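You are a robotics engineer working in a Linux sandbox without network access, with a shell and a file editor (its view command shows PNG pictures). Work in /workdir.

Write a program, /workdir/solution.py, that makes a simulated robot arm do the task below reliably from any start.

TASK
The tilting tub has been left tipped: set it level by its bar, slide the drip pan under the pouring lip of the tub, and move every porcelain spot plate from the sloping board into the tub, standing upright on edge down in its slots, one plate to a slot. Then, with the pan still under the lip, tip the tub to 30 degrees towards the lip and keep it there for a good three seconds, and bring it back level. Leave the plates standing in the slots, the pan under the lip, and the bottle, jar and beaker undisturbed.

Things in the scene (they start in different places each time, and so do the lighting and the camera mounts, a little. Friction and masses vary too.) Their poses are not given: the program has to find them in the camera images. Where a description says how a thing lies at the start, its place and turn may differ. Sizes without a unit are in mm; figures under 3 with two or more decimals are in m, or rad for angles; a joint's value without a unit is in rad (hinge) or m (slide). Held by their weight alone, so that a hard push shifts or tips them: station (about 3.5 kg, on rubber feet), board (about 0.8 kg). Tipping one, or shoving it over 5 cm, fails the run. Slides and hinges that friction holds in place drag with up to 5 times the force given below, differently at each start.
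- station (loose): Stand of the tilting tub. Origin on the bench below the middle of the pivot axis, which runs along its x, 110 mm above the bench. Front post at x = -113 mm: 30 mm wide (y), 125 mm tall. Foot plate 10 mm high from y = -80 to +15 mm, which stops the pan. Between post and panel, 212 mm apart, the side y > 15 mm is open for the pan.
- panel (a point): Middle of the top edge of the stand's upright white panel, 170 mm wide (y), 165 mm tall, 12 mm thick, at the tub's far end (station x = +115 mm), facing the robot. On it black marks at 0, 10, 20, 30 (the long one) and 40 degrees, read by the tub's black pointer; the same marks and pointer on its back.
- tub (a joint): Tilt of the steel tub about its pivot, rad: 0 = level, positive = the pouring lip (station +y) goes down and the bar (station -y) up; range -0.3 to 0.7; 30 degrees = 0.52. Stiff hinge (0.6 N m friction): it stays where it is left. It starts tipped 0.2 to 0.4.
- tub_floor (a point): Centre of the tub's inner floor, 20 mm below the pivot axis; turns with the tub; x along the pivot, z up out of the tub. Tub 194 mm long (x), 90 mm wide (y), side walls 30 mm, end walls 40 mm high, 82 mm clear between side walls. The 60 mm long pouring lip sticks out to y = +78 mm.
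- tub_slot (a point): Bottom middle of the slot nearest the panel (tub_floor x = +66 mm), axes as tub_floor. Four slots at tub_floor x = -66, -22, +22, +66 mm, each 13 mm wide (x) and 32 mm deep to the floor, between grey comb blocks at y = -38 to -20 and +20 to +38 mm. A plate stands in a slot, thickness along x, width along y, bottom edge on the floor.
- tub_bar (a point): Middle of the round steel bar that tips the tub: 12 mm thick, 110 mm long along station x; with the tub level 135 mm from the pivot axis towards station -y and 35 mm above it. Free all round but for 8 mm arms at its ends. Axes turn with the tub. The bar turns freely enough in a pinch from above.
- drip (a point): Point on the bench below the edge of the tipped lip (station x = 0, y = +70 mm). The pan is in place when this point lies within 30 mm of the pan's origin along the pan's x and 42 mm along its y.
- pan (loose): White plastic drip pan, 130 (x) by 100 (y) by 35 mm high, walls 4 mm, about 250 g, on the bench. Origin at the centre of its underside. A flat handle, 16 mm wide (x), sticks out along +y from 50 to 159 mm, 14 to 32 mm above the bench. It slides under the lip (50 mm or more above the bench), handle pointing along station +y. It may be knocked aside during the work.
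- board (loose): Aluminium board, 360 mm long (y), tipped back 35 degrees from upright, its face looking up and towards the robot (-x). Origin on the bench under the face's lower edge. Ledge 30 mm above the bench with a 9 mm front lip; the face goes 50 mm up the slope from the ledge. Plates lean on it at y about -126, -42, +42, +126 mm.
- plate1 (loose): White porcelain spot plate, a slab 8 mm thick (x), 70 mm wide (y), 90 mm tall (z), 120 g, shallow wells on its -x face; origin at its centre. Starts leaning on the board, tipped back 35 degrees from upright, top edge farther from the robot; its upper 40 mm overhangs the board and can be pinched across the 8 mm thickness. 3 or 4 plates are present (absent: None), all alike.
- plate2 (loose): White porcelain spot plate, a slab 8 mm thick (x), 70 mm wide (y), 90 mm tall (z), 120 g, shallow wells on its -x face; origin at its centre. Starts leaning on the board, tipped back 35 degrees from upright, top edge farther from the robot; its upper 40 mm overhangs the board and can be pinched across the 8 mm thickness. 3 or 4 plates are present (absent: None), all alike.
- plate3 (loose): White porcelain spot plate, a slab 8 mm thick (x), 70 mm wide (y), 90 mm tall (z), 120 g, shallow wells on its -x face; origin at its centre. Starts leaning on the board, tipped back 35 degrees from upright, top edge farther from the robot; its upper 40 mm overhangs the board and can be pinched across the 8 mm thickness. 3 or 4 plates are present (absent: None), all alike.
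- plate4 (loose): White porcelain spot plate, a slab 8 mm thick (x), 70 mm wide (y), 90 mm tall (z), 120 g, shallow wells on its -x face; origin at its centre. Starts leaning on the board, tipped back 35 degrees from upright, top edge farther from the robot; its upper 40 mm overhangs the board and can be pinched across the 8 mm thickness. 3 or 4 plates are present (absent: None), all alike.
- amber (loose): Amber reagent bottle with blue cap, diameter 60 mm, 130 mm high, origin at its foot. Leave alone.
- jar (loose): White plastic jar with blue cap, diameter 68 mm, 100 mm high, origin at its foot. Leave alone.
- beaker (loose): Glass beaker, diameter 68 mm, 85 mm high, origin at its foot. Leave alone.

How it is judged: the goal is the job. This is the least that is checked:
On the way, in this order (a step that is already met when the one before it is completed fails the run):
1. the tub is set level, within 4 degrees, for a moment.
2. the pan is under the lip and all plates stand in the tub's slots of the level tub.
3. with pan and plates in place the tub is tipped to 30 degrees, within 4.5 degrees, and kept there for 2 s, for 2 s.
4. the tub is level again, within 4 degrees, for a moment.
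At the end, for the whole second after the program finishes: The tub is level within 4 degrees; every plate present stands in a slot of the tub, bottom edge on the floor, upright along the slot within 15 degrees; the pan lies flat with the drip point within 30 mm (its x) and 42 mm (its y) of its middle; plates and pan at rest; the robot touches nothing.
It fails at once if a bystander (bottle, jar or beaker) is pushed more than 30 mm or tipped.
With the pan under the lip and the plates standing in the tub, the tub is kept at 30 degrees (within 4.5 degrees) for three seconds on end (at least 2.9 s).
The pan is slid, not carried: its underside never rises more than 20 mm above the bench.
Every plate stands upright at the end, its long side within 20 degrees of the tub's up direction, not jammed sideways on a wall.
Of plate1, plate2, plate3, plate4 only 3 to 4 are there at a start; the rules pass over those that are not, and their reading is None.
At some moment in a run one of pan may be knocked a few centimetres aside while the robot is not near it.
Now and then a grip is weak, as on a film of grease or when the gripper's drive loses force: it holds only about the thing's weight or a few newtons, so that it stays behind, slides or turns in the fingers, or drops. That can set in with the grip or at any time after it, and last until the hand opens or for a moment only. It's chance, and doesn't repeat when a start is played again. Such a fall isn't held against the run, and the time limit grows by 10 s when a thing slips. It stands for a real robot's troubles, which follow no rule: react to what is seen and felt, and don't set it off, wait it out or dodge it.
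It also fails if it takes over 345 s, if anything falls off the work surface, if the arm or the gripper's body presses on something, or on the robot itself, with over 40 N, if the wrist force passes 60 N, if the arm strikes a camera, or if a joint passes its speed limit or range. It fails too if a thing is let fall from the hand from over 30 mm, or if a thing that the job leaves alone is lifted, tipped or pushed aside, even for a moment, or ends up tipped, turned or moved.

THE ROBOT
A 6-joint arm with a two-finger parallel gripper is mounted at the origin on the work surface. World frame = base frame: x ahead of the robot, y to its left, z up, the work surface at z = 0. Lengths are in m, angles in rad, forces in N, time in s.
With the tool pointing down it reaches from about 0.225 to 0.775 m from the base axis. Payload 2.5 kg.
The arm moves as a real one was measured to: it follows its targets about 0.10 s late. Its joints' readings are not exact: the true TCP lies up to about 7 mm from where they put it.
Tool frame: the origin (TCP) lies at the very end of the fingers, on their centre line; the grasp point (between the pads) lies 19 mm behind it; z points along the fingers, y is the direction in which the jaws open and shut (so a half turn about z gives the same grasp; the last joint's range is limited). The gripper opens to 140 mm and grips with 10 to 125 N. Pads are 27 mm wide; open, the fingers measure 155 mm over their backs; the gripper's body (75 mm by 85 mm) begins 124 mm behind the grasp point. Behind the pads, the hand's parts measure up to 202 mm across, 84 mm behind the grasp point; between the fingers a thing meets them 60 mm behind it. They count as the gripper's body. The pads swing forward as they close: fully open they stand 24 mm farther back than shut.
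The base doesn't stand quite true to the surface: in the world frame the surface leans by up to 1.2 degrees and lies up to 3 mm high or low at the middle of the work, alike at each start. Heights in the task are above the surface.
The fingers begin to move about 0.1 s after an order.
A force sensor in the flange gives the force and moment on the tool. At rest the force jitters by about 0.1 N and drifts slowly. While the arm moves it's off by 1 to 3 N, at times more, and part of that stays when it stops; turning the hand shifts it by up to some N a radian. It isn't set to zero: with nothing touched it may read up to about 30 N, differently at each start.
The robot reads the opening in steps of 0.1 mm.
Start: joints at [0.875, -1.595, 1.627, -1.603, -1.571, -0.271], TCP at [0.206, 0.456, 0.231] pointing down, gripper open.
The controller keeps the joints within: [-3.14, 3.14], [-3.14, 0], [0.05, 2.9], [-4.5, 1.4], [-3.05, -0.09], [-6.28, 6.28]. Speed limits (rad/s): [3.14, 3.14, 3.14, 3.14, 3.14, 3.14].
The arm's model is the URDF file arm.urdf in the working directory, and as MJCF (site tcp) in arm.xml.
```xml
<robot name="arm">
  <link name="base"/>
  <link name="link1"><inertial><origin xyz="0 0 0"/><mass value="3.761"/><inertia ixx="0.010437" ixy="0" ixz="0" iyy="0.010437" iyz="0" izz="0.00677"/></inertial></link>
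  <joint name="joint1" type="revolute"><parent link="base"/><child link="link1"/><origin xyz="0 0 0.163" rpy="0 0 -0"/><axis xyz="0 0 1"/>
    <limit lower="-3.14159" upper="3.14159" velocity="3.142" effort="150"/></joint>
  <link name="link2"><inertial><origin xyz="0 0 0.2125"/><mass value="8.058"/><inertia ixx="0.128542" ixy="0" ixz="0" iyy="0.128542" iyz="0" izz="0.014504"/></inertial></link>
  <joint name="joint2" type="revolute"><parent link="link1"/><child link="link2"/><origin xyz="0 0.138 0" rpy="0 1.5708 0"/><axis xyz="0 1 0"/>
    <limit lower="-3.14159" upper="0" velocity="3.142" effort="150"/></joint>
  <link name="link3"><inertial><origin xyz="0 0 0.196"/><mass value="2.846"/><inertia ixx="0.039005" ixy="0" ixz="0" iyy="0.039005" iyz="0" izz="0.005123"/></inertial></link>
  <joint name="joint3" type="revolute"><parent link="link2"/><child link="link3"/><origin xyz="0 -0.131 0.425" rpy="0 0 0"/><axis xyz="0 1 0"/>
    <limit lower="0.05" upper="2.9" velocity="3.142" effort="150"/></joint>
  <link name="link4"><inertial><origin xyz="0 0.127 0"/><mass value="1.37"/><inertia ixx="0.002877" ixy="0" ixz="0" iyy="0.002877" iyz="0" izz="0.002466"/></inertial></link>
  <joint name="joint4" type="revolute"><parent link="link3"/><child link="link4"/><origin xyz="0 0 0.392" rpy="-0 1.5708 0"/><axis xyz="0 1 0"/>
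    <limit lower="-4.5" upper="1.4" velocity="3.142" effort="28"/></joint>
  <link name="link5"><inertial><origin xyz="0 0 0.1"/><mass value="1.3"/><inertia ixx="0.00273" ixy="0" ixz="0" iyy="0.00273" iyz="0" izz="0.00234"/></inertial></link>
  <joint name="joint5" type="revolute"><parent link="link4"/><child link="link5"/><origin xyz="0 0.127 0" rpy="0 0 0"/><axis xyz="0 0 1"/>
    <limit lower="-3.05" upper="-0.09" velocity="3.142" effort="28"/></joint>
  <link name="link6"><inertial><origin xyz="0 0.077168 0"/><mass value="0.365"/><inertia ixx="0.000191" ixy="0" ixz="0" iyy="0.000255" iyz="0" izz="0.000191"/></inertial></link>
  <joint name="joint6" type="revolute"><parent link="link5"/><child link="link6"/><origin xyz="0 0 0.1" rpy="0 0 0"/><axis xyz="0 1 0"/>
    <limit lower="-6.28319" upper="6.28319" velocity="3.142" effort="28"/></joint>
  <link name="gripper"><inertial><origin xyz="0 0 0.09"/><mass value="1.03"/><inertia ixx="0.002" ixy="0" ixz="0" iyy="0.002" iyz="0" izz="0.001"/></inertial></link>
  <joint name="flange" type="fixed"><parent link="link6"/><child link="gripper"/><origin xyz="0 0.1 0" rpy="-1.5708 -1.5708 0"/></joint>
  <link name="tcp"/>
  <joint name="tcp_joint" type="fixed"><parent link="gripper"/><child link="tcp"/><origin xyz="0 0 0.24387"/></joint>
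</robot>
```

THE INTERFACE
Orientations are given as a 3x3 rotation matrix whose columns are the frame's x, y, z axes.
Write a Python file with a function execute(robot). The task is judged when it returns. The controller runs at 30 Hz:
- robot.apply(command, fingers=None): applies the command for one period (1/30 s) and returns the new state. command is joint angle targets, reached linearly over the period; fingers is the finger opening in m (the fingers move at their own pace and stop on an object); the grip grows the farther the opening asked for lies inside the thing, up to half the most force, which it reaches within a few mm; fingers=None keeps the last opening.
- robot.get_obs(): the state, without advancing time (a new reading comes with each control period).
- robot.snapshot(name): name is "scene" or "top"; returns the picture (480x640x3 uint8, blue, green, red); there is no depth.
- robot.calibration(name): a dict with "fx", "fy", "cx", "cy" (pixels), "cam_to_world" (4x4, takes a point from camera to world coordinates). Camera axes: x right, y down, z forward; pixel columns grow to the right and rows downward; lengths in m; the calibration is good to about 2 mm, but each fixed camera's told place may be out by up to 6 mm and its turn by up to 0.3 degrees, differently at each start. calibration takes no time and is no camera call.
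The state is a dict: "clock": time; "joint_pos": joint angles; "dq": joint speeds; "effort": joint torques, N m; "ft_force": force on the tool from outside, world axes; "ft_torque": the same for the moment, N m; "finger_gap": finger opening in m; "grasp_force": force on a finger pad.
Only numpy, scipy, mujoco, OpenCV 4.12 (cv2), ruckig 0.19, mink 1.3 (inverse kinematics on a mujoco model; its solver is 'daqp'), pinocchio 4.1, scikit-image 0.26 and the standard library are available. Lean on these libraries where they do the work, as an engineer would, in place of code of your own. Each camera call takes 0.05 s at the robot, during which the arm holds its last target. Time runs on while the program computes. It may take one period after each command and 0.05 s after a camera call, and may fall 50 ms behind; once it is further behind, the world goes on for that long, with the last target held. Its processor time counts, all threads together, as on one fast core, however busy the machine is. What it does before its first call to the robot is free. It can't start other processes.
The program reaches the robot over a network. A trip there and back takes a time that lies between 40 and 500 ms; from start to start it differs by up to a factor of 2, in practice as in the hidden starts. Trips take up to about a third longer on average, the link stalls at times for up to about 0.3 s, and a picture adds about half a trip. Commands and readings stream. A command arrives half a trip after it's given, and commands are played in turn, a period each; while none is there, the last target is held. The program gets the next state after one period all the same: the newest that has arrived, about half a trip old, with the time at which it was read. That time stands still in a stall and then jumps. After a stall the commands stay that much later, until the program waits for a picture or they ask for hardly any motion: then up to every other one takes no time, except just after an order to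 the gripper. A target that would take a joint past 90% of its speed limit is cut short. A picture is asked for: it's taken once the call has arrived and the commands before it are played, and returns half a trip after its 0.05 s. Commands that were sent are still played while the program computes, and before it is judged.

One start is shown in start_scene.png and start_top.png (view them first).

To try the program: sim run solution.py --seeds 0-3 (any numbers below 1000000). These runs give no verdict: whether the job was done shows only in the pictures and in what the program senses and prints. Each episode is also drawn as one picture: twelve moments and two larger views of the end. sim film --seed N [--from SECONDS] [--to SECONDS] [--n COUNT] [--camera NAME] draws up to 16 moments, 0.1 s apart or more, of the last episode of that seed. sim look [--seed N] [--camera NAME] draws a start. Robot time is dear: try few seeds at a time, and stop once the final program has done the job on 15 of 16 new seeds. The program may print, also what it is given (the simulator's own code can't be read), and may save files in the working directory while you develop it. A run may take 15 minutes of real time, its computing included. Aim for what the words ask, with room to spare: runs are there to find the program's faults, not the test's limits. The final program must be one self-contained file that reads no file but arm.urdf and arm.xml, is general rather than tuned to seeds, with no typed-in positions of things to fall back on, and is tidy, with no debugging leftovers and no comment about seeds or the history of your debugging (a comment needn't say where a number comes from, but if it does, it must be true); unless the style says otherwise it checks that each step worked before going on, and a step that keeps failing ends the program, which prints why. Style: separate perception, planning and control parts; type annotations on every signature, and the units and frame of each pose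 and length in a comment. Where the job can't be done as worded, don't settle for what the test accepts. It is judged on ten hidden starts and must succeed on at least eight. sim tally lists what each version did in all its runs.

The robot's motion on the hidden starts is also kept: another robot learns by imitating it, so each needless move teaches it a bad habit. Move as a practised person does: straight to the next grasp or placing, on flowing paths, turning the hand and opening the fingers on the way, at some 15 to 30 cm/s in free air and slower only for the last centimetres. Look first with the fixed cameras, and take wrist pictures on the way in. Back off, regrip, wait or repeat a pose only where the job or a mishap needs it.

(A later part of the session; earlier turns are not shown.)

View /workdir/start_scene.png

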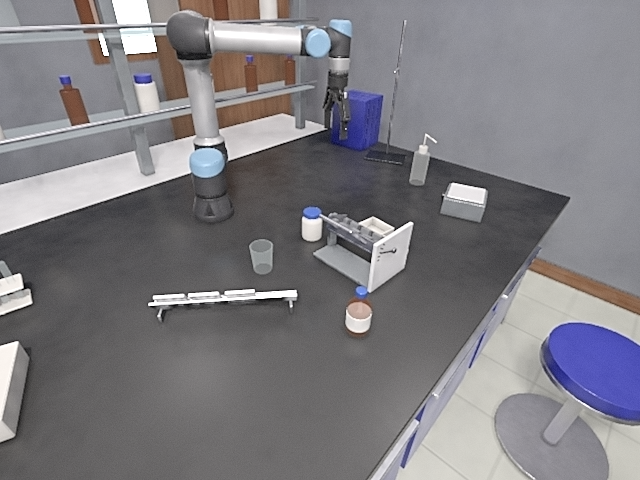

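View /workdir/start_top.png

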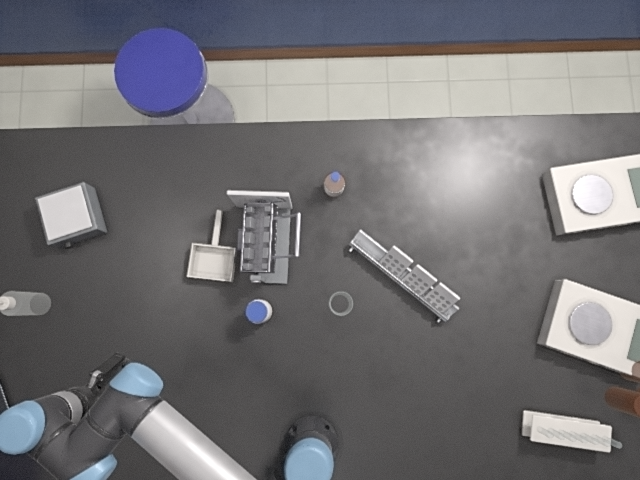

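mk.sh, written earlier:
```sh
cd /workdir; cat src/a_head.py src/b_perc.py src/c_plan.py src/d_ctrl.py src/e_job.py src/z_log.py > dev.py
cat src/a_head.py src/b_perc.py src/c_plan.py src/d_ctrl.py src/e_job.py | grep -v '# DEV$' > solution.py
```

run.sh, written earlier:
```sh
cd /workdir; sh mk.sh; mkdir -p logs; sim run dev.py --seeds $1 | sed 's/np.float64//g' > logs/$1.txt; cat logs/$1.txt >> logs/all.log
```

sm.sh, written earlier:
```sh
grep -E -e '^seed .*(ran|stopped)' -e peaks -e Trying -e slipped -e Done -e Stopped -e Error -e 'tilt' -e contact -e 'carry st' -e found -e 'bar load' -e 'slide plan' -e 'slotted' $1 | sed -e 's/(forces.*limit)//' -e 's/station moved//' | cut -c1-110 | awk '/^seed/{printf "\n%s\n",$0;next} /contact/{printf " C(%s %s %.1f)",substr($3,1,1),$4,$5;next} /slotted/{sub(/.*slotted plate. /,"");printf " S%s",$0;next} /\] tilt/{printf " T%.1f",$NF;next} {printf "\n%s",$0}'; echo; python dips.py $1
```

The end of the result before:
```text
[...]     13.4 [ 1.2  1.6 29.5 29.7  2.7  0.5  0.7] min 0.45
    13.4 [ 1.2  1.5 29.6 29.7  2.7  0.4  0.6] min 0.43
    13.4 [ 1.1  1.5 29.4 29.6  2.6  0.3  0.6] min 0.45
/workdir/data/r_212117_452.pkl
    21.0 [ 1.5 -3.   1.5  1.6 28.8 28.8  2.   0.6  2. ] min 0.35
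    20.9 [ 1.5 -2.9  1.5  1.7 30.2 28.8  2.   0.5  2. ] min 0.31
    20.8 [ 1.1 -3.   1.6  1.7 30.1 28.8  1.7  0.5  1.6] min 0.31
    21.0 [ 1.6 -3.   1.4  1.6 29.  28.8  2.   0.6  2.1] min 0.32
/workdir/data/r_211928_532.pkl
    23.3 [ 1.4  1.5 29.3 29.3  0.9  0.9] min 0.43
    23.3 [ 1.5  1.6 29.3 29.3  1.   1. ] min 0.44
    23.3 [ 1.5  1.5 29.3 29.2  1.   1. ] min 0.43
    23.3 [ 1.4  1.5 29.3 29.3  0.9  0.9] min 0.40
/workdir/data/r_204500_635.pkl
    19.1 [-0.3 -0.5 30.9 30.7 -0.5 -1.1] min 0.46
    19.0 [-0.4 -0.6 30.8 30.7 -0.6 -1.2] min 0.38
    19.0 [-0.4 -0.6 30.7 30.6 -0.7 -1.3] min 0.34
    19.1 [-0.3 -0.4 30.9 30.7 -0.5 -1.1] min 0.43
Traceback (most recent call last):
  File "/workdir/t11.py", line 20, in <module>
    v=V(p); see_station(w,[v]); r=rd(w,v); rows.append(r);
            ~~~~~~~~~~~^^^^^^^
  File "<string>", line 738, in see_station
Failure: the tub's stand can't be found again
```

```bash
cd /workdir && cat mk.sh run.sh sm.sh && wc -l src/*.py && cat src/a_head.py src/b_perc.py
```

```bash
cd /workdir && cat src/c_plan.py src/d_ctrl.py
```

```bash
cd /workdir && cat src/e_job.py src/z_log.py src/x3.py
```

```text
cd /workdir; cat src/a_head.py src/b_perc.py src/c_plan.py src/d_ctrl.py src/e_job.py src/z_log.py > dev.py
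cat src/a_head.py src/b_perc.py src/c_plan.py src/d_ctrl.py src/e_job.py | grep -v '# DEV$' > solution.py
cd /workdir; sh mk.sh; python -c "import dev, solution" || exit 1; mkdir -p logs; sim run dev.py --seeds $1 | sed 's/np.float64//g' > logs/$1.txt; cat logs/$1.txt >> logs/all.log
grep -E -e '^seed .*(ran|stopped)' -e peaks -e Trying -e slipped -e Done -e Stopped -e Error -e 'tilt' -e contact -e 'carry st' -e found -e 'bar load' -e 'slide plan' -e 'slotted' $1 | sed -e 's/(forces.*limit)//' -e 's/station moved//' | cut -c1-110 | awk '/^seed/{printf "\n%s\n",$0;next} /contact/{printf " C(%s %s %.1f)",substr($3,1,1),$4,$5;next} /slotted/{sub(/.*slotted plate. /,"");printf " S%s",$0;next} /\] tilt/{printf " T%.1f",$NF;next} {printf "\n%s",$0}'; echo; python dips.py $1
  115 src/a_head.py
  689 src/b_perc.py
  271 src/c_plan.py
  176 src/d_ctrl.py
  427 src/e_job.py
   18 src/x1.py
   18 src/x2.py
   18 src/x3.py
   25 src/z_log.py
 1757 total
"""Level the tilting tub, slide the drip pan under its lip, stand the spot plates in its slots and tip it.

Perception fits box models to the edges in both cameras and keeps one Gaussian belief over the
things' poses, the bench, the cameras' mounting errors and the arm's joint offsets.  Planning turns
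that belief into hand poses and paths, control plays them and watches the wrist force, and the job
strings the steps together and checks each of them.

Lengths are in m, angles in rad, forces in N and times in s unless a comment says otherwise.
A pose is a 4x4 matrix that takes points from a thing's frame to the world frame (the arm's base).
"""
from __future__ import annotations

import copy
import functools
import itertools
from collections import deque
from dataclasses import dataclass
from typing import Any, Callable, Iterable, Iterator, Sequence

import cv2
import mink
import mujoco
import numpy as np
from scipy.interpolate import BPoly
from scipy.ndimage import convolve1d, map_coordinates
from scipy.spatial.transform import Rotation, Slerp

cv2.setNumThreads(1)

Array = np.ndarray
MM = 1e-3
DEG = np.pi / 180

# ----------------------------------------------------------------------------------------------
# Geometry
# ----------------------------------------------------------------------------------------------

PLATES = ("plate0", "plate1", "plate2", "plate3")
# Boxes as (x0, x1, y0, y1, z0, z1) in mm in the thing's own frame, and whether the box is white.
# The tub's frame lies on its pivot axis and turns with it; the board's is that of a plate leaning at its middle.
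SHAPES: dict[str, list[tuple[tuple[float, ...], bool]]] = {
    "station": [((109, 121, -85, 85, 3, 165), True), ((-120, 109, -80, 15, 0, 10), False),
                ((-120, -106, -15, 15, 10, 125), False)],
    "tub": [((-97, 97, -45, 45, -24, 10), False), ((-33, 33, 45, 78, -20, 10), False),
            ((-55, 55, -140, -130, 30, 40), False), ((-55, -47, -130, -45, 5, 36), False),
            ((47, 55, -130, -45, 5, 36), False)],
    "pan": [((-65, 65, -50, 50, 0, 35), True), ((-8, 8, 50, 159, 14, 32), True)],
    "board": [((4, 10, -180, 180, -51, 5), False), ((-12, 4, -180, 180, -51, -36), False)],
    **{name: [((-4, 4, -35, 35, -45, 45), True)] for name in PLATES},
}
BYSTANDERS = {"amber": (0.030, 0.130), "jar": (0.034, 0.100), "beaker": (0.034, 0.085)}  # radius and height, m
SLOTS = (-0.066, -0.022, 0.022, 0.066)    # m, x in the tub's frame
FLOOR = -0.020                            # m, z in the tub's frame
SLOT_DEPTH = 0.032                        # m
DRIP = np.array([0.0, 0.070, 0.0])        # m, station frame
REACH = (0.225, 0.775)                    # m from the base axis
PIVOT_HEIGHT = 0.110                      # m, station frame
BAR = np.array([0.0, -0.135, 0.035])      # m, tub frame
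BAR_THICKNESS = 0.012                     # m
LEAN = 35 * DEG                           # of the board's face from upright
PLATE_HALF = np.array([0.004, 0.035, 0.045])  # m, plate frame
PLATE_PITCH = 0.084                       # m, between the places on the board
POINTER_X = 0.124                         # m, station frame: plane of the pointer on the panel's back
ON_BENCH = (8 * MM, 8 * MM, 0, 0, 0, 4 * DEG)  # doubt about a thing just spotted: shift (m) and turn (rad)


class Mishap(Exception):
    """A step went wrong in a way that another try may mend."""


class Failure(Exception):
    """The job can't be finished; the text says why."""


def pose(shift: Sequence[float] = (0, 0, 0), turn: Sequence[float] = (0, 0, 0)) -> Array:
    """Pose from a shift (m) and a rotation vector (rad), both in the parent frame."""
    out = np.eye(4)
    out[:3, :3] = cv2.Rodrigues(np.array(turn, float))[0]
    out[:3, 3] = shift
    return out


def twist(frame: Array) -> Array:
    """The inverse of pose(): shift (m) and rotation vector (rad) as six numbers."""
    return np.r_[frame[:3, 3], Rotation.from_matrix(frame[:3, :3]).as_rotvec()]


def carry(frame: Array, points: Array) -> Array:
    """Points (m) given in a frame, expressed in that frame's parent."""
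    return np.asarray(points) @ frame[:3, :3].T + frame[:3, 3]


def between(first: Array, second: Array) -> Array:
    """The second pose in the frame of the first."""
    return np.linalg.inv(first) @ second


def heading(frame: Array) -> float:
    """Turn (rad) of a frame about its parent's z axis, told by its y axis."""
    return float(np.arctan2(-frame[0, 1], frame[1, 1]))


def partway(first: Array, second: Array, share: float) -> Array:
    """The pose that lies a share of the way from one pose to another."""
    step = share * twist(between(first, second))
    return first @ pose(step[:3], step[3:])


# Poses of a plate in an upright frame on what carries it: leaning on the board (the frame lies on
# the bench below its top edge), standing on its bottom edge, and lying flat.
LEANING = pose((0, 0, 0.107), (0, LEAN, 0)) @ pose((0, 0, -PLATE_HALF[2]))
STANDING = pose((0, 0, PLATE_HALF[2]))
LYING = pose((0, 0, PLATE_HALF[0]), (0, np.pi / 2, 0))


# ----------------------------------------------------------------------------------------------
# Perception
# ----------------------------------------------------------------------------------------------

class Scene:
    """MuJoCo model of the arm and the things, for kinematics, sight lines and clearances."""

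    # Capsules round the links: body, two ends (m, link frame) and radius (m).
    LINKS = (("link1", (0, 0, -0.16, 0, 0, 0.03), 0.075), ("link2", (0, -0.1, 0, 0, 0.03, 0), 0.07),
             ("link2", (0, 0, 0, 0, 0, 0.425), 0.06), ("link3", (0, 0.01, 0, 0, 0.15, 0), 0.068),
             ("link3", (0, 0, 0, 0, 0, 0.392), 0.05), ("link4", (0, -0.02, 0, 0, 0.12, 0), 0.05),
             ("link5", (0, 0, -0.02, 0, 0, 0.11), 0.05), ("link6", (0, -0.02, 0, 0, 0.1, 0), 0.05))
    # A finger as a stack of boxes: from and to along the TCP's z, width (y) and depth (x), all m,
    # and the share of the finger's travel that the box makes.
    FINGER = ((-0.039, 0.0, 0.010, 0.027, 1.0), (-0.059, -0.039, 0.022, 0.027, 1.0), (-0.094, -0.059, 0.042, 0.036, 1.0),
              (-0.129, -0.094, 0.054, 0.038, 0.65), (-0.184, -0.129, 0.064, 0.038, 0.3))

    def __init__(self) -> None:
        spec = mujoco.MjSpec.from_file("arm.xml")
        kinds = mujoco.mjtGeom
        for link, ends, radius in self.LINKS:
            spec.body(link).add_geom(type=kinds.mjGEOM_CAPSULE, fromto=ends, size=(radius, 0, 0))
        bodies = {name: spec.worldbody.add_body(name=name, mocap=True) for name in ("hand", *SHAPES, *BYSTANDERS)}
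        for side, (near, far, width, depth, _) in itertools.product((1, -1), self.FINGER):
            bodies["hand"].add_geom(type=kinds.mjGEOM_BOX, pos=(0, side * width / 2, (near + far) / 2),
                                    size=(depth / 2, width / 2, (far - near) / 2))
        bodies["hand"].add_geom(type=kinds.mjGEOM_BOX, pos=(0, 0, -0.194), size=(0.0375, 0.0425, 0.051))
        for name, boxes in SHAPES.items():
            for limits, _ in boxes:
                limits = np.reshape(limits, (3, 2)) * MM
                bodies[name].add_geom(type=kinds.mjGEOM_BOX, pos=limits.mean(1), size=np.ptp(limits, axis=1) / 2)
        for name, (radius, height) in BYSTANDERS.items():
            bodies[name].add_geom(type=kinds.mjGEOM_CAPSULE, fromto=(0, 0, 0, 0, 0, height - radius / 2), size=(radius, 0, 0))
        for geom in spec.geoms:
            geom.contype = geom.conaffinity = 0
        spec.option.disableflags |= mujoco.mjtDisableBit.mjDSBL_NATIVECCD  # box distances by the box collider
        self.model = spec.compile()
        self.data = mujoco.MjData(self.model)
        self.geoms = {name: np.flatnonzero(self.model.geom_bodyid == self.model.body(name).id) for name in bodies}
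        self.white = np.zeros(self.model.ngeom + 1, bool)  # the spare last entry stands for "no hit"
        for name, boxes in SHAPES.items():
            self.white[self.geoms[name]] = [white for _, white in boxes]
        self.on_arm = np.r_[self.model.body_mocapid[self.model.geom_bodyid] < 0, False]
        self.on_arm[self.geoms["hand"]] = True

    def tcp(self, joints: Array) -> Array:
        """World pose of the TCP at the given joint angles (rad)."""
        self.data.qpos[:] = joints
        mujoco.mj_kinematics(self.model, self.data)
        out = np.eye(4)
        out[:3, :3], out[:3, 3] = self.data.site_xmat[0].reshape(3, 3), self.data.site_xpos[0]
        return out

    def arrange(self, frames: dict[str, Array], gap: float, joints: Array | None = None) -> None:
        """Put things and hand at their world poses (the rest out of sight), with a gap (m) and joint angles (rad)."""
        self.data.mocap_pos[:] = (0, 0, -9)
        for name, frame in frames.items():
            index = self.model.body(name).mocapid[0]
            self.data.mocap_pos[index] = frame[:3, 3]
            mujoco.mju_mat2Quat(self.data.mocap_quat[index], frame[:3, :3].ravel())
        self.model.geom_pos[self.geoms["hand"][:-1], 1] = [
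            side * (width + share * gap) / 2 for side, (_, _, width, _, share) in itertools.product((1, -1), self.FINGER)]
        self.tcp(self.data.qpos if joints is None else joints)

    def distance(self, movers: Iterable[str], others: Iterable[str]) -> float:
        """Least distance (m, up to 3 cm) between two groups of things as arranged."""
        first, second = (np.concatenate([self.geoms[name] for name in group]) for group in (movers, others))
        centres, bounds = self.data.geom_xpos, self.model.geom_rbound
        apart = np.linalg.norm(centres[first, None] - centres[second], axis=2) - bounds[first, None] - bounds[second]
        return min((mujoco.mj_geomDistance(self.model, self.data, first[i], second[j], 0.03, None)
                    for i, j in np.argwhere(apart < 0.03)), default=0.03)

    def cast(self, origin: Array, rays: Array) -> tuple[Array, Array]:
        """Geom (-1: none) and distance (m) that each unit ray from a world point meets first."""
        geoms, depths = np.empty(len(rays), np.int32), np.empty(len(rays))
        mujoco.mj_multiRay(self.model, self.data, origin, rays.ravel(), None, True, -1,
                           geoms, depths, None, len(rays), 5.0)
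        return geoms, np.where(geoms < 0, np.inf, depths)


@dataclass
class View:
    """One picture, with the camera's told calibration and the arm's state when it was taken."""
    camera: str
    image: Array       # blue, green, red
    focal: Array       # px
    centre: Array      # px
    told: Array        # world pose of the camera
    joints: Array      # rad, as read
    gap: float         # m

    def __post_init__(self) -> None:
        self.grey = self.image.mean(2, dtype=np.float32)
        self.slope = [cv2.Scharr(self.grey, cv2.CV_32F, *axis, scale=1 / 32) for axis in ((1, 0), (0, 1))]

    def shade(self, pixels: Array) -> Array:
        """Grey level at pixel positions."""
        return sample(self.grey, pixels)

    def rise(self, pixels: Array, normals: Array) -> Array:
        """Gain in grey level per px along image directions."""
        return sample(self.slope[0], pixels) * normals[..., 0] + sample(self.slope[1], pixels) * normals[..., 1]


def sample(image: Array, pixels: Array) -> Array:
    """Bilinear reading of an image at (column, row) positions."""
    return map_coordinates(image, np.moveaxis(pixels, -1, 0)[::-1], order=1, mode="nearest")


@dataclass
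class Outline:
    """Points on the visible silhouette of one thing in one view."""
    name: str
    view: View
    points: Array      # m, the thing's frame
    normals: Array     # unit image directions, pointing into the thing
    white: Array       # the point lies on a white part
    plain: Array       # 0 to 1: how surely the edge shows in any light
    blur: Array        # px, how far outside its true place the edge shows
    sigma: Array       # px, error that it shares with the rest of its edge
    edges: Array       # number of the box edge that the point lies on


@dataclass(frozen=True)
class Mount:
    """A thing's pose is parent @ before @ pose(its six unknowns) @ after."""
    parent: str
    before: Array
    after: Array


class World:
    """Gaussian belief over all unknowns, kept by an iterated extended Kalman filter."""

    def __init__(self, scene: Scene) -> None:
        self.scene = scene
        self.index: dict[str, Array] = {}
        self.mounts: dict[str, Mount] = {}
        self.mean, self.cov = np.zeros(0), np.zeros((0, 0))
        for camera in ("top", "scene"):  # shift (m), turn (rad), and how far white edges bloom (px)
            self.start(camera, [3 * MM] * 3 + [0.15 * DEG] * 3 + [0.2])
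        self.start("joints", [0.2 * DEG] * 6)
        middle = pose((np.mean(REACH), 0, 0))
        self.place("bench", "world", middle, (0, 0, 2 * MM, 0.6 * DEG, 0.6 * DEG, 0), np.linalg.inv(middle))

    def branch(self) -> World:
        """An independent copy, to try a hypothesis on."""
        other = copy.copy(self)
        other.index, other.mounts = dict(self.index), dict(self.mounts)
        other.mean, other.cov = self.mean.copy(), self.cov.copy()
        return other

    def adopt(self, other: World) -> None:
        self.__dict__.update(other.__dict__)

    def __getitem__(self, name: str) -> Array:
        return self.mean[self.index[name]]

    def start(self, name: str, sigma: Sequence[float]) -> None:
        """Begin a block of unknowns afresh, at zero and independent of the rest."""
        if name not in self.index:
            self.index[name] = len(self.mean) + np.arange(len(sigma))
            self.mean, self.cov = np.pad(self.mean, (0, len(sigma))), np.pad(self.cov, (0, len(sigma)))
        own = self.index[name]
        self.mean[own] = self.cov[own] = self.cov[:, own] = 0
        self.loosen(name, sigma)

    def loosen(self, name: str, sigma: Sequence[float]) -> None:
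        """Allow for a block having changed by about sigma (m, rad)."""
< truncated lines 299-536 >
... cov @ weighted @ jacobian, cov)
            step = -posterior @ weighted @ base
            left = base + jacobian @ step
        world.mean = prior + step * (np.diag(cov) > 0)
    world.cov = (posterior + posterior.T) / 2 * np.outer(np.diag(cov) > 0, np.diag(cov) > 0)
    agrees = (weight > 0) & (np.abs(left) < 0.6)
    return float(agrees @ plain / max(plain.sum(), 1e-9)), int(plain.sum())


def within_reach(point: Array) -> bool:
    """Whether a bench-frame point (m) lies ahead of the arm, in or just beyond its reach."""
    return bool(point[0] > 0 and REACH[0] < np.hypot(*point[:2]) < REACH[1] + 0.1)


def propose(world: World, view: View, height: float, corners: Sequence[tuple[float, float]],
            count: int, closed: bool = True) -> list[Array]:
    """Bench-frame poses at which a white polygon (mm, anticlockwise) at a height (m) best fits the line segments."""
    corners = np.array(corners) * MM
    sides = list(zip(corners, np.roll(corners, -1, 0)))[:None if closed else -1]
    points = [np.linspace(a, b, int(np.linalg.norm(b - a) / (8 * MM)) + 3)[1:-1] for a, b in sides]
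    inward = np.vstack([np.tile((b - a) @ [[0, 1], [-1, 0]] / np.linalg.norm(b - a), (len(p), 1))
                        for (a, b), p in zip(sides, points)])
    points = np.vstack(points)
    segments = cv2.createLineSegmentDetector().detect(view.grey.astype(np.uint8))[0]
    guesses = []
    for start, end in world.lift(view, segments.reshape(-1, 2), height)[:, :2].reshape(-1, 2, 2):
        length = np.linalg.norm(end - start)
        if length < 0.03 or not within_reach(start):
            continue
        for a, b in sides:
            spare = np.linalg.norm(b - a) - length
            if -0.012 < spare < 0.1:
                yaw = np.arctan2(*(end - start)[::-1]) - np.arctan2(*(b - a)[::-1])
                origin = start - carry(pose(turn=(0, 0, yaw)), np.r_[a, 0])[:2]
                guesses += [(*(origin - (end - start) / length * slide), yaw)
                            for slide in np.arange(min(spare, 0) - 3 * MM, max(spare, 0) + 4 * MM, 3 * MM)]
    if not guesses:
        return []
    guesses = np.array(guesses)
    turn = np.exp(1j * guesses[:, 2:])
    seen = []
    for flat in (points, points + MM * inward):
        flat = turn * (flat @ [1, 1j]) + guesses[:, :2] @ [[1], [1j]]
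        seen.append(world.project(view, carry(world.frame("bench"), np.stack([flat.real, flat.imag, np.full(flat.shape, height)], -1))))
    normals = (seen[1] - seen[0]) / np.linalg.norm(seen[1] - seen[0], axis=-1, keepdims=True)
    score = edge_evidence(view.rise(seen[0], normals), True).mean(1)
    best = []
    while len(best) < count and score.max() > 0.25:
        x, y, yaw = guesses[score.argmax()]
        best.append(pose((x, y, 0), (0, 0, yaw)))
        score[(np.hypot(*(guesses[:, :2] - (x, y)).T) < 0.02) & (np.cos(guesses[:, 2] - yaw) > 0.9)] = 0
    return best


def read_tilt(world: World, view: View) -> float | None:
    """The tub's tilt (rad) by the pointer on the panel's back, or None if the pointer doesn't show."""
    angles, radii = np.arange(-0.35, 0.75, 0.005), np.arange(0.028, 0.061, 0.002)
    station = world.frame("station")

    def shade(aside: float) -> Array:
        flat = (radii + 1j * aside) * np.exp(1j * angles[:, None])
        points = np.stack([np.full(flat.shape, POINTER_X), -flat.real, PIVOT_HEIGHT + flat.imag], -1)
        return view.shade(world.project(view, carry(station, points)))
    darkness = np.mean(1 - 2 * shade(0) / (shade(-6 * MM) + shade(6 * MM) + 1), axis=1)
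    if darkness.max() < 0.12:
        return None
    weights = np.maximum(darkness - 0.6 * darkness.max(), 0)
    return float(angles @ weights / weights.sum())


def see_tilt(world: World, view: View) -> None:
    """Take the tub's tilt afresh from a scene view."""
    tilt = read_tilt(world, view)
    if tilt is None:
        raise Failure("the tub's pointer can't be seen")
    world.set_tilt(tilt, 1.0 * DEG)


def best_fit(world: World, name: str, guesses: Iterable[Array], views: Sequence[View], reach: int,
             after: Array = np.eye(4), enough: float = 0.55) -> bool:
    """Adopt the guess (a bench-frame pose) that the views bear out best, if any is good enough."""
    trials = []
    for guess in guesses:
        trial = world.branch()
        trial.place(name, "bench", guess, ON_BENCH, after)
        share, count = fit(trial, [name], views, reach)
        trials.append((share * (count >= 22), trial))
        if trials[-1][0] > 0.8:
            break
    share, trial = max(trials, key=lambda entry: entry[0], default=(0, world))
    if share >= enough:
        world.adopt(trial)
    return share >= enough


def faces_robot(frame: Array) -> bool:
    """Whether a bench-frame pose has its x axis pointing away from the arm's base."""
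    return bool(frame[:2, 0] @ frame[:2, 3] > 0.5 * np.linalg.norm(frame[:2, 3]))


def find_pan(world: World, views: Sequence[View]) -> bool:
    """Search the whole bench for the pan; the first view is from the top."""
    rim = [(-65, -50), (65, -50), (65, 50), (8, 50), (8, 159), (-8, 159), (-8, 50), (-65, 50)]
    return best_fit(world, "pan", propose(world, views[0], 0.033, rim, 4), views, 4)


def leaning_guesses(world: World, view: View) -> list[Array]:
    """Bench-frame poses, for use with LEANING, at which a top view seems to show a leaning plate."""
    corners = [(-50, -35), (3, -35), (3, 35), (-50, 35)]
    return list(filter(faces_robot, propose(world, view, 0.105, corners, 16, closed=False)))


def find_plates(world: World, views: Sequence[View]) -> list[str]:
    """Find one leaning plate, then the others in its row, and the board under them."""
    first, view = world.branch(), views[0]
    if not best_fit(first, PLATES[0], leaning_guesses(world, view), views, 3, LEANING):
        return []
    found = first.frame(PLATES[0])
    row = between(first.frame("bench"), found) @ np.linalg.inv(LEANING)
    first.stage(view.joints, view.gap)
    line, slides = outline(first, PLATES[0], view), np.arange(-0.28, 0.28, MM)
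    score, offsets = np.zeros(len(slides)), []
    for skew in np.linspace(-2 * DEG, 2 * DEG, 9):
        shifts = np.outer(slides, (first.frame("bench") @ row)[:3, :3] @ (skew, 1, 0))
        pixels = first.project(view, carry(found, line.points) + shifts[:, None])
        score = np.maximum(score, edge_evidence(view.rise(pixels, line.normals), True).mean(1))
    enough = 0.6 * score[np.abs(slides) < 3 * MM].max()
    while len(offsets) < len(PLATES) and score.max() > enough:
        offsets.append(slides[score.argmax()])
        score[np.abs(slides - offsets[-1]) < 2 * PLATE_HALF[1]] = 0
    names = list(PLATES[:len(offsets)])

    def suppose(middle: float) -> tuple[float, World]:
        """The board with its middle so far (m) along the row, and how well its outline then shows."""
        trial = world.branch()
        trial.place("board", "bench", row @ pose((0, middle, 0)), (5 * MM, 0, 0.7 * MM, 0, 0, 2 * DEG), LEANING)
        for name, offset in zip(names, sorted(offsets)):
            trial.place(name, "board", pose((0, offset - middle, 0)), (0.3 * MM, 4 * MM, 0.3 * MM, 0, 0, 0))
        fit(trial, names, views, 3)
        board = outline(trial, "board", views[-1])
        across = outline_pixels(trial, board) + np.linspace(-2, 2, 5)[:, None, None] * board.normals
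        return float(edge_evidence(views[-1].rise(across, board.normals), False).max(0).mean()), trial

    # Three plates side by side leave a free place at one end of the board or the other.
    middle, spare = (min(offsets) + max(offsets)) / 2, np.ptp(offsets) < 2.5 * PLATE_PITCH
    trials = [suppose(middle + shift) for shift in ((-PLATE_PITCH / 2, PLATE_PITCH / 2) if spare else (0,))]
    world.adopt(max(trials, key=lambda trial: trial[0])[1])
    return names


def find_beaker(world: World, view: View) -> None:
    """Place the beaker by the thin bright ring of its rim in a top view."""
    radius, height = BYSTANDERS["beaker"]
    size = (radius - MM) * view.focal[0] / (world.camera(view)[2, 3] - height)
    ridges = np.minimum(cv2.morphologyEx(cv2.GaussianBlur(view.grey, (0, 0), 0.8), cv2.MORPH_TOPHAT, np.ones((7, 7))), 25)
    distance = np.hypot(*np.mgrid[-20:21, -20:21])
    score = cv2.matchTemplate(ridges, np.exp(-0.5 * (distance - size) ** 2).astype(np.float32), cv2.TM_CCOEFF_NORMED)
    rows, columns = np.nonzero(score > 0.4)
    pixels = np.c_[columns, rows][np.argsort(-score[rows, columns])] + 20.0
    world.stage(view.joints, view.gap)
    for spot, geom in zip(world.lift(view, pixels, height), world.scene.cast(*world.rays(view, pixels))[0]):
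        if geom < 0 and within_reach(spot):
            world.place("beaker", "bench", pose(spot * (1, 1, 0)), [0] * 6)
            return


def find_capped(world: World, view: View) -> None:
    """Place the jar and the bottle by their blue caps in a top view."""
    blue, green, red = np.moveaxis(view.image.astype(int), 2, 0)
    _, _, stats, centres = cv2.connectedComponentsWithStats(((blue > green + 35) & (green < red + 45)).astype(np.uint8))
    for area, centre in zip(stats[1:, cv2.CC_STAT_AREA], centres[1:]):
        spot, rim = world.lift(view, centre + [(0, 0), (np.sqrt(area / np.pi), 0)], 0.1)
        radius = np.linalg.norm(rim - spot)
        if 0.009 < radius < 0.045 and within_reach(spot):
            name = "jar" if radius > 0.024 else "amber"
            foot = world.lift(view, centre[None], BYSTANDERS[name][1])[0] * (1, 1, 0)
            world.place(name, "bench", pose(foot), [0] * 6)


def survey(world: World, views: Sequence[View]) -> list[str]:
    """Find everything in a top and a scene view, and return the names of the plates."""
    panel = [(109, -85), (121, -85), (121, 85), (109, 85)]
    if not best_fit(world, "station", filter(faces_robot, propose(world, views[0], 0.165, panel, 8)), views, 6):
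        raise Failure("the tub's stand can't be found")
    see_tilt(world, views[1])
    find_capped(world, views[0])
    if not find_pan(world, views):
        raise Failure("the pan can't be found")
    plates = find_plates(world, views)
    if len(plates) < 3:
        raise Failure(f"only {len(plates)} plates can be found")
    find_beaker(world, views[0])
    see_tilt(world, views[1])
    return plates


def refit(world: World, names: Sequence[str], views: Sequence[View], reach: int, enough: float = 0.55,
          fewest: int = 12) -> bool | None:
    """Refine things near their believed poses.  False: the views deny them there; None: too little of them shows."""
    trial = world.branch()
    share, count = fit(trial, names, views, reach)
    note('  refit',names,[v.camera for v in views],share,count)  # DEV
    if count < fewest:
        return None
    if share >= enough:
        world.adopt(trial)
    return share >= enough


def see_station(world: World, views: Sequence[View]) -> None:
    """Refresh the stand, which a push may have shifted, and the tub's tilt; the last view is the scene's."""
    old=world.frame('station')  # DEV
    world.loosen("station", (0.15 * MM, 1.2 * MM, 0, 0, 0, 0.15 * DEG))
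    if not refit(world, ["station"], views, 3, 0.45):
        world.loosen("station", ON_BENCH)
        if not refit(world, ["station"], views, 9, 0.45):
            raise Failure("the tub's stand can't be found again")
    see_tilt(world, views[-1])
    note('station moved',twist(between(old,world.frame('station')))[[0,1,5]]*[1e3,1e3,57.3],'tilt',world.tilt/DEG)  # DEV


def see_pan(world: World, views: Sequence[View]) -> None:
    """Confirm the pan where it is believed to be, or find it again after a knock; the first view is from the top."""
    world.loosen("pan", (MM, MM, 0, 0, 0, 0.5 * DEG))
    if not refit(world, ["pan"], views, 2, 0.7) and not find_pan(world, views):
        raise Failure("the pan can't be found")
    note('pan at',twist(between(world.frame('station'),world.frame('pan')))[[0,1,5]]*[1e3,1e3,57.3])  # DEV


def see_in_slot(world: World, name: str, slot: int, views: Sequence[View]) -> bool | None:
    """Whether a plate stands in a slot, where it may lean a little; None if the arm hides it."""
    for lean in (0, -8 * DEG, 8 * DEG):
        trial = world.branch()
        trial.place(name, "tub", pose((SLOTS[slot] - lean * SLOT_DEPTH / 2, 0, FLOOR), (0, lean, 0)),
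                    (1.5 * MM, 3 * MM, 0.5 * MM, 0.5 * DEG, 2.5 * DEG, 2 * DEG), STANDING)
        standing = refit(trial, [name], views, 2, 0.7)
        if standing is not False and np.all(np.abs(trial[name][:3]) < (4 * MM, 9 * MM, 2 * MM)):
            world.adopt(trial)
            return standing
    return False


def see_on_board(world: World, name: str, along: float, views: Sequence[View]) -> bool:
    """Whether a plate leans on the board about so far (m) from its middle."""
    trial = world.branch()
    trial.place(name, "board", pose((0, along, 0)), (2 * MM, 8 * MM, MM, 0, 0, 2 * DEG))
    if leaning := bool(refit(trial, [name], views, 5, 0.65)):
        world.adopt(trial)
    return leaning


def find_fallen(world: World, name: str, views: Sequence[View]) -> bool:
    """Search for a plate that leans anywhere on the board or lies flat; the first view is from the top."""
    world.forget(name)
    board, bench = world.frame("board"), world.frame("bench")
    taken = [between(board, world.frame(other))[:3, 3] for other in PLATES if other in world.mounts]
    for guess in leaning_guesses(world, views[0]):
        spot = between(board, bench @ guess @ LEANING)[:3, 3]
        if (abs(spot[0]) < 0.01 and abs(spot[1]) < 0.18 and all(np.linalg.norm(spot - other) > 0.06 for other in taken)
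                and see_on_board(world, name, spot[1], views)):
            return True
    corners = [(-45, -35), (45, -35), (45, 35), (-45, 35)]
    return best_fit(world, name, propose(world, views[0], 2 * PLATE_HALF[0], corners, 12), views, 3, LYING, 0.65)


def feel_pinch(world: World, name: str, point: Array, joints: Array, aside: float = 0.0) -> bool:
    """Learn that a point (m) of a thing lay between the jaws at joint readings (rad), off their middle by aside (m)."""
    def residual() -> Array:
        return carry(between(world.frame("hand", joints), world.frame(name)), point)[1:2] - aside
    return world.observe(residual, [0.5 * MM], world.chain(name) + ["joints"])


def take_in_hand(world: World, name: str, joints: Array, axis: int) -> None:
    """The jaws have shut along one of a plate's axes: it keeps its place in their plane and is squared to them."""
    world.remount(name, "hand", joints)
    held = world.mounts[name].before.copy()
    square = Rotation.align_vectors([(0, np.sign(held[1, axis]), 0)], [held[:3, axis]])[0]
    held[:3, :3], held[1, 3] = square.as_matrix() @ held[:3, :3], 0
    along = np.arange(3) == axis
    world.confine(name, held, np.r_[~along, along])
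    world.loosen(name, np.r_[np.where(along, 0.2 * MM, 0.7 * MM), along * 0.5 * DEG])
```

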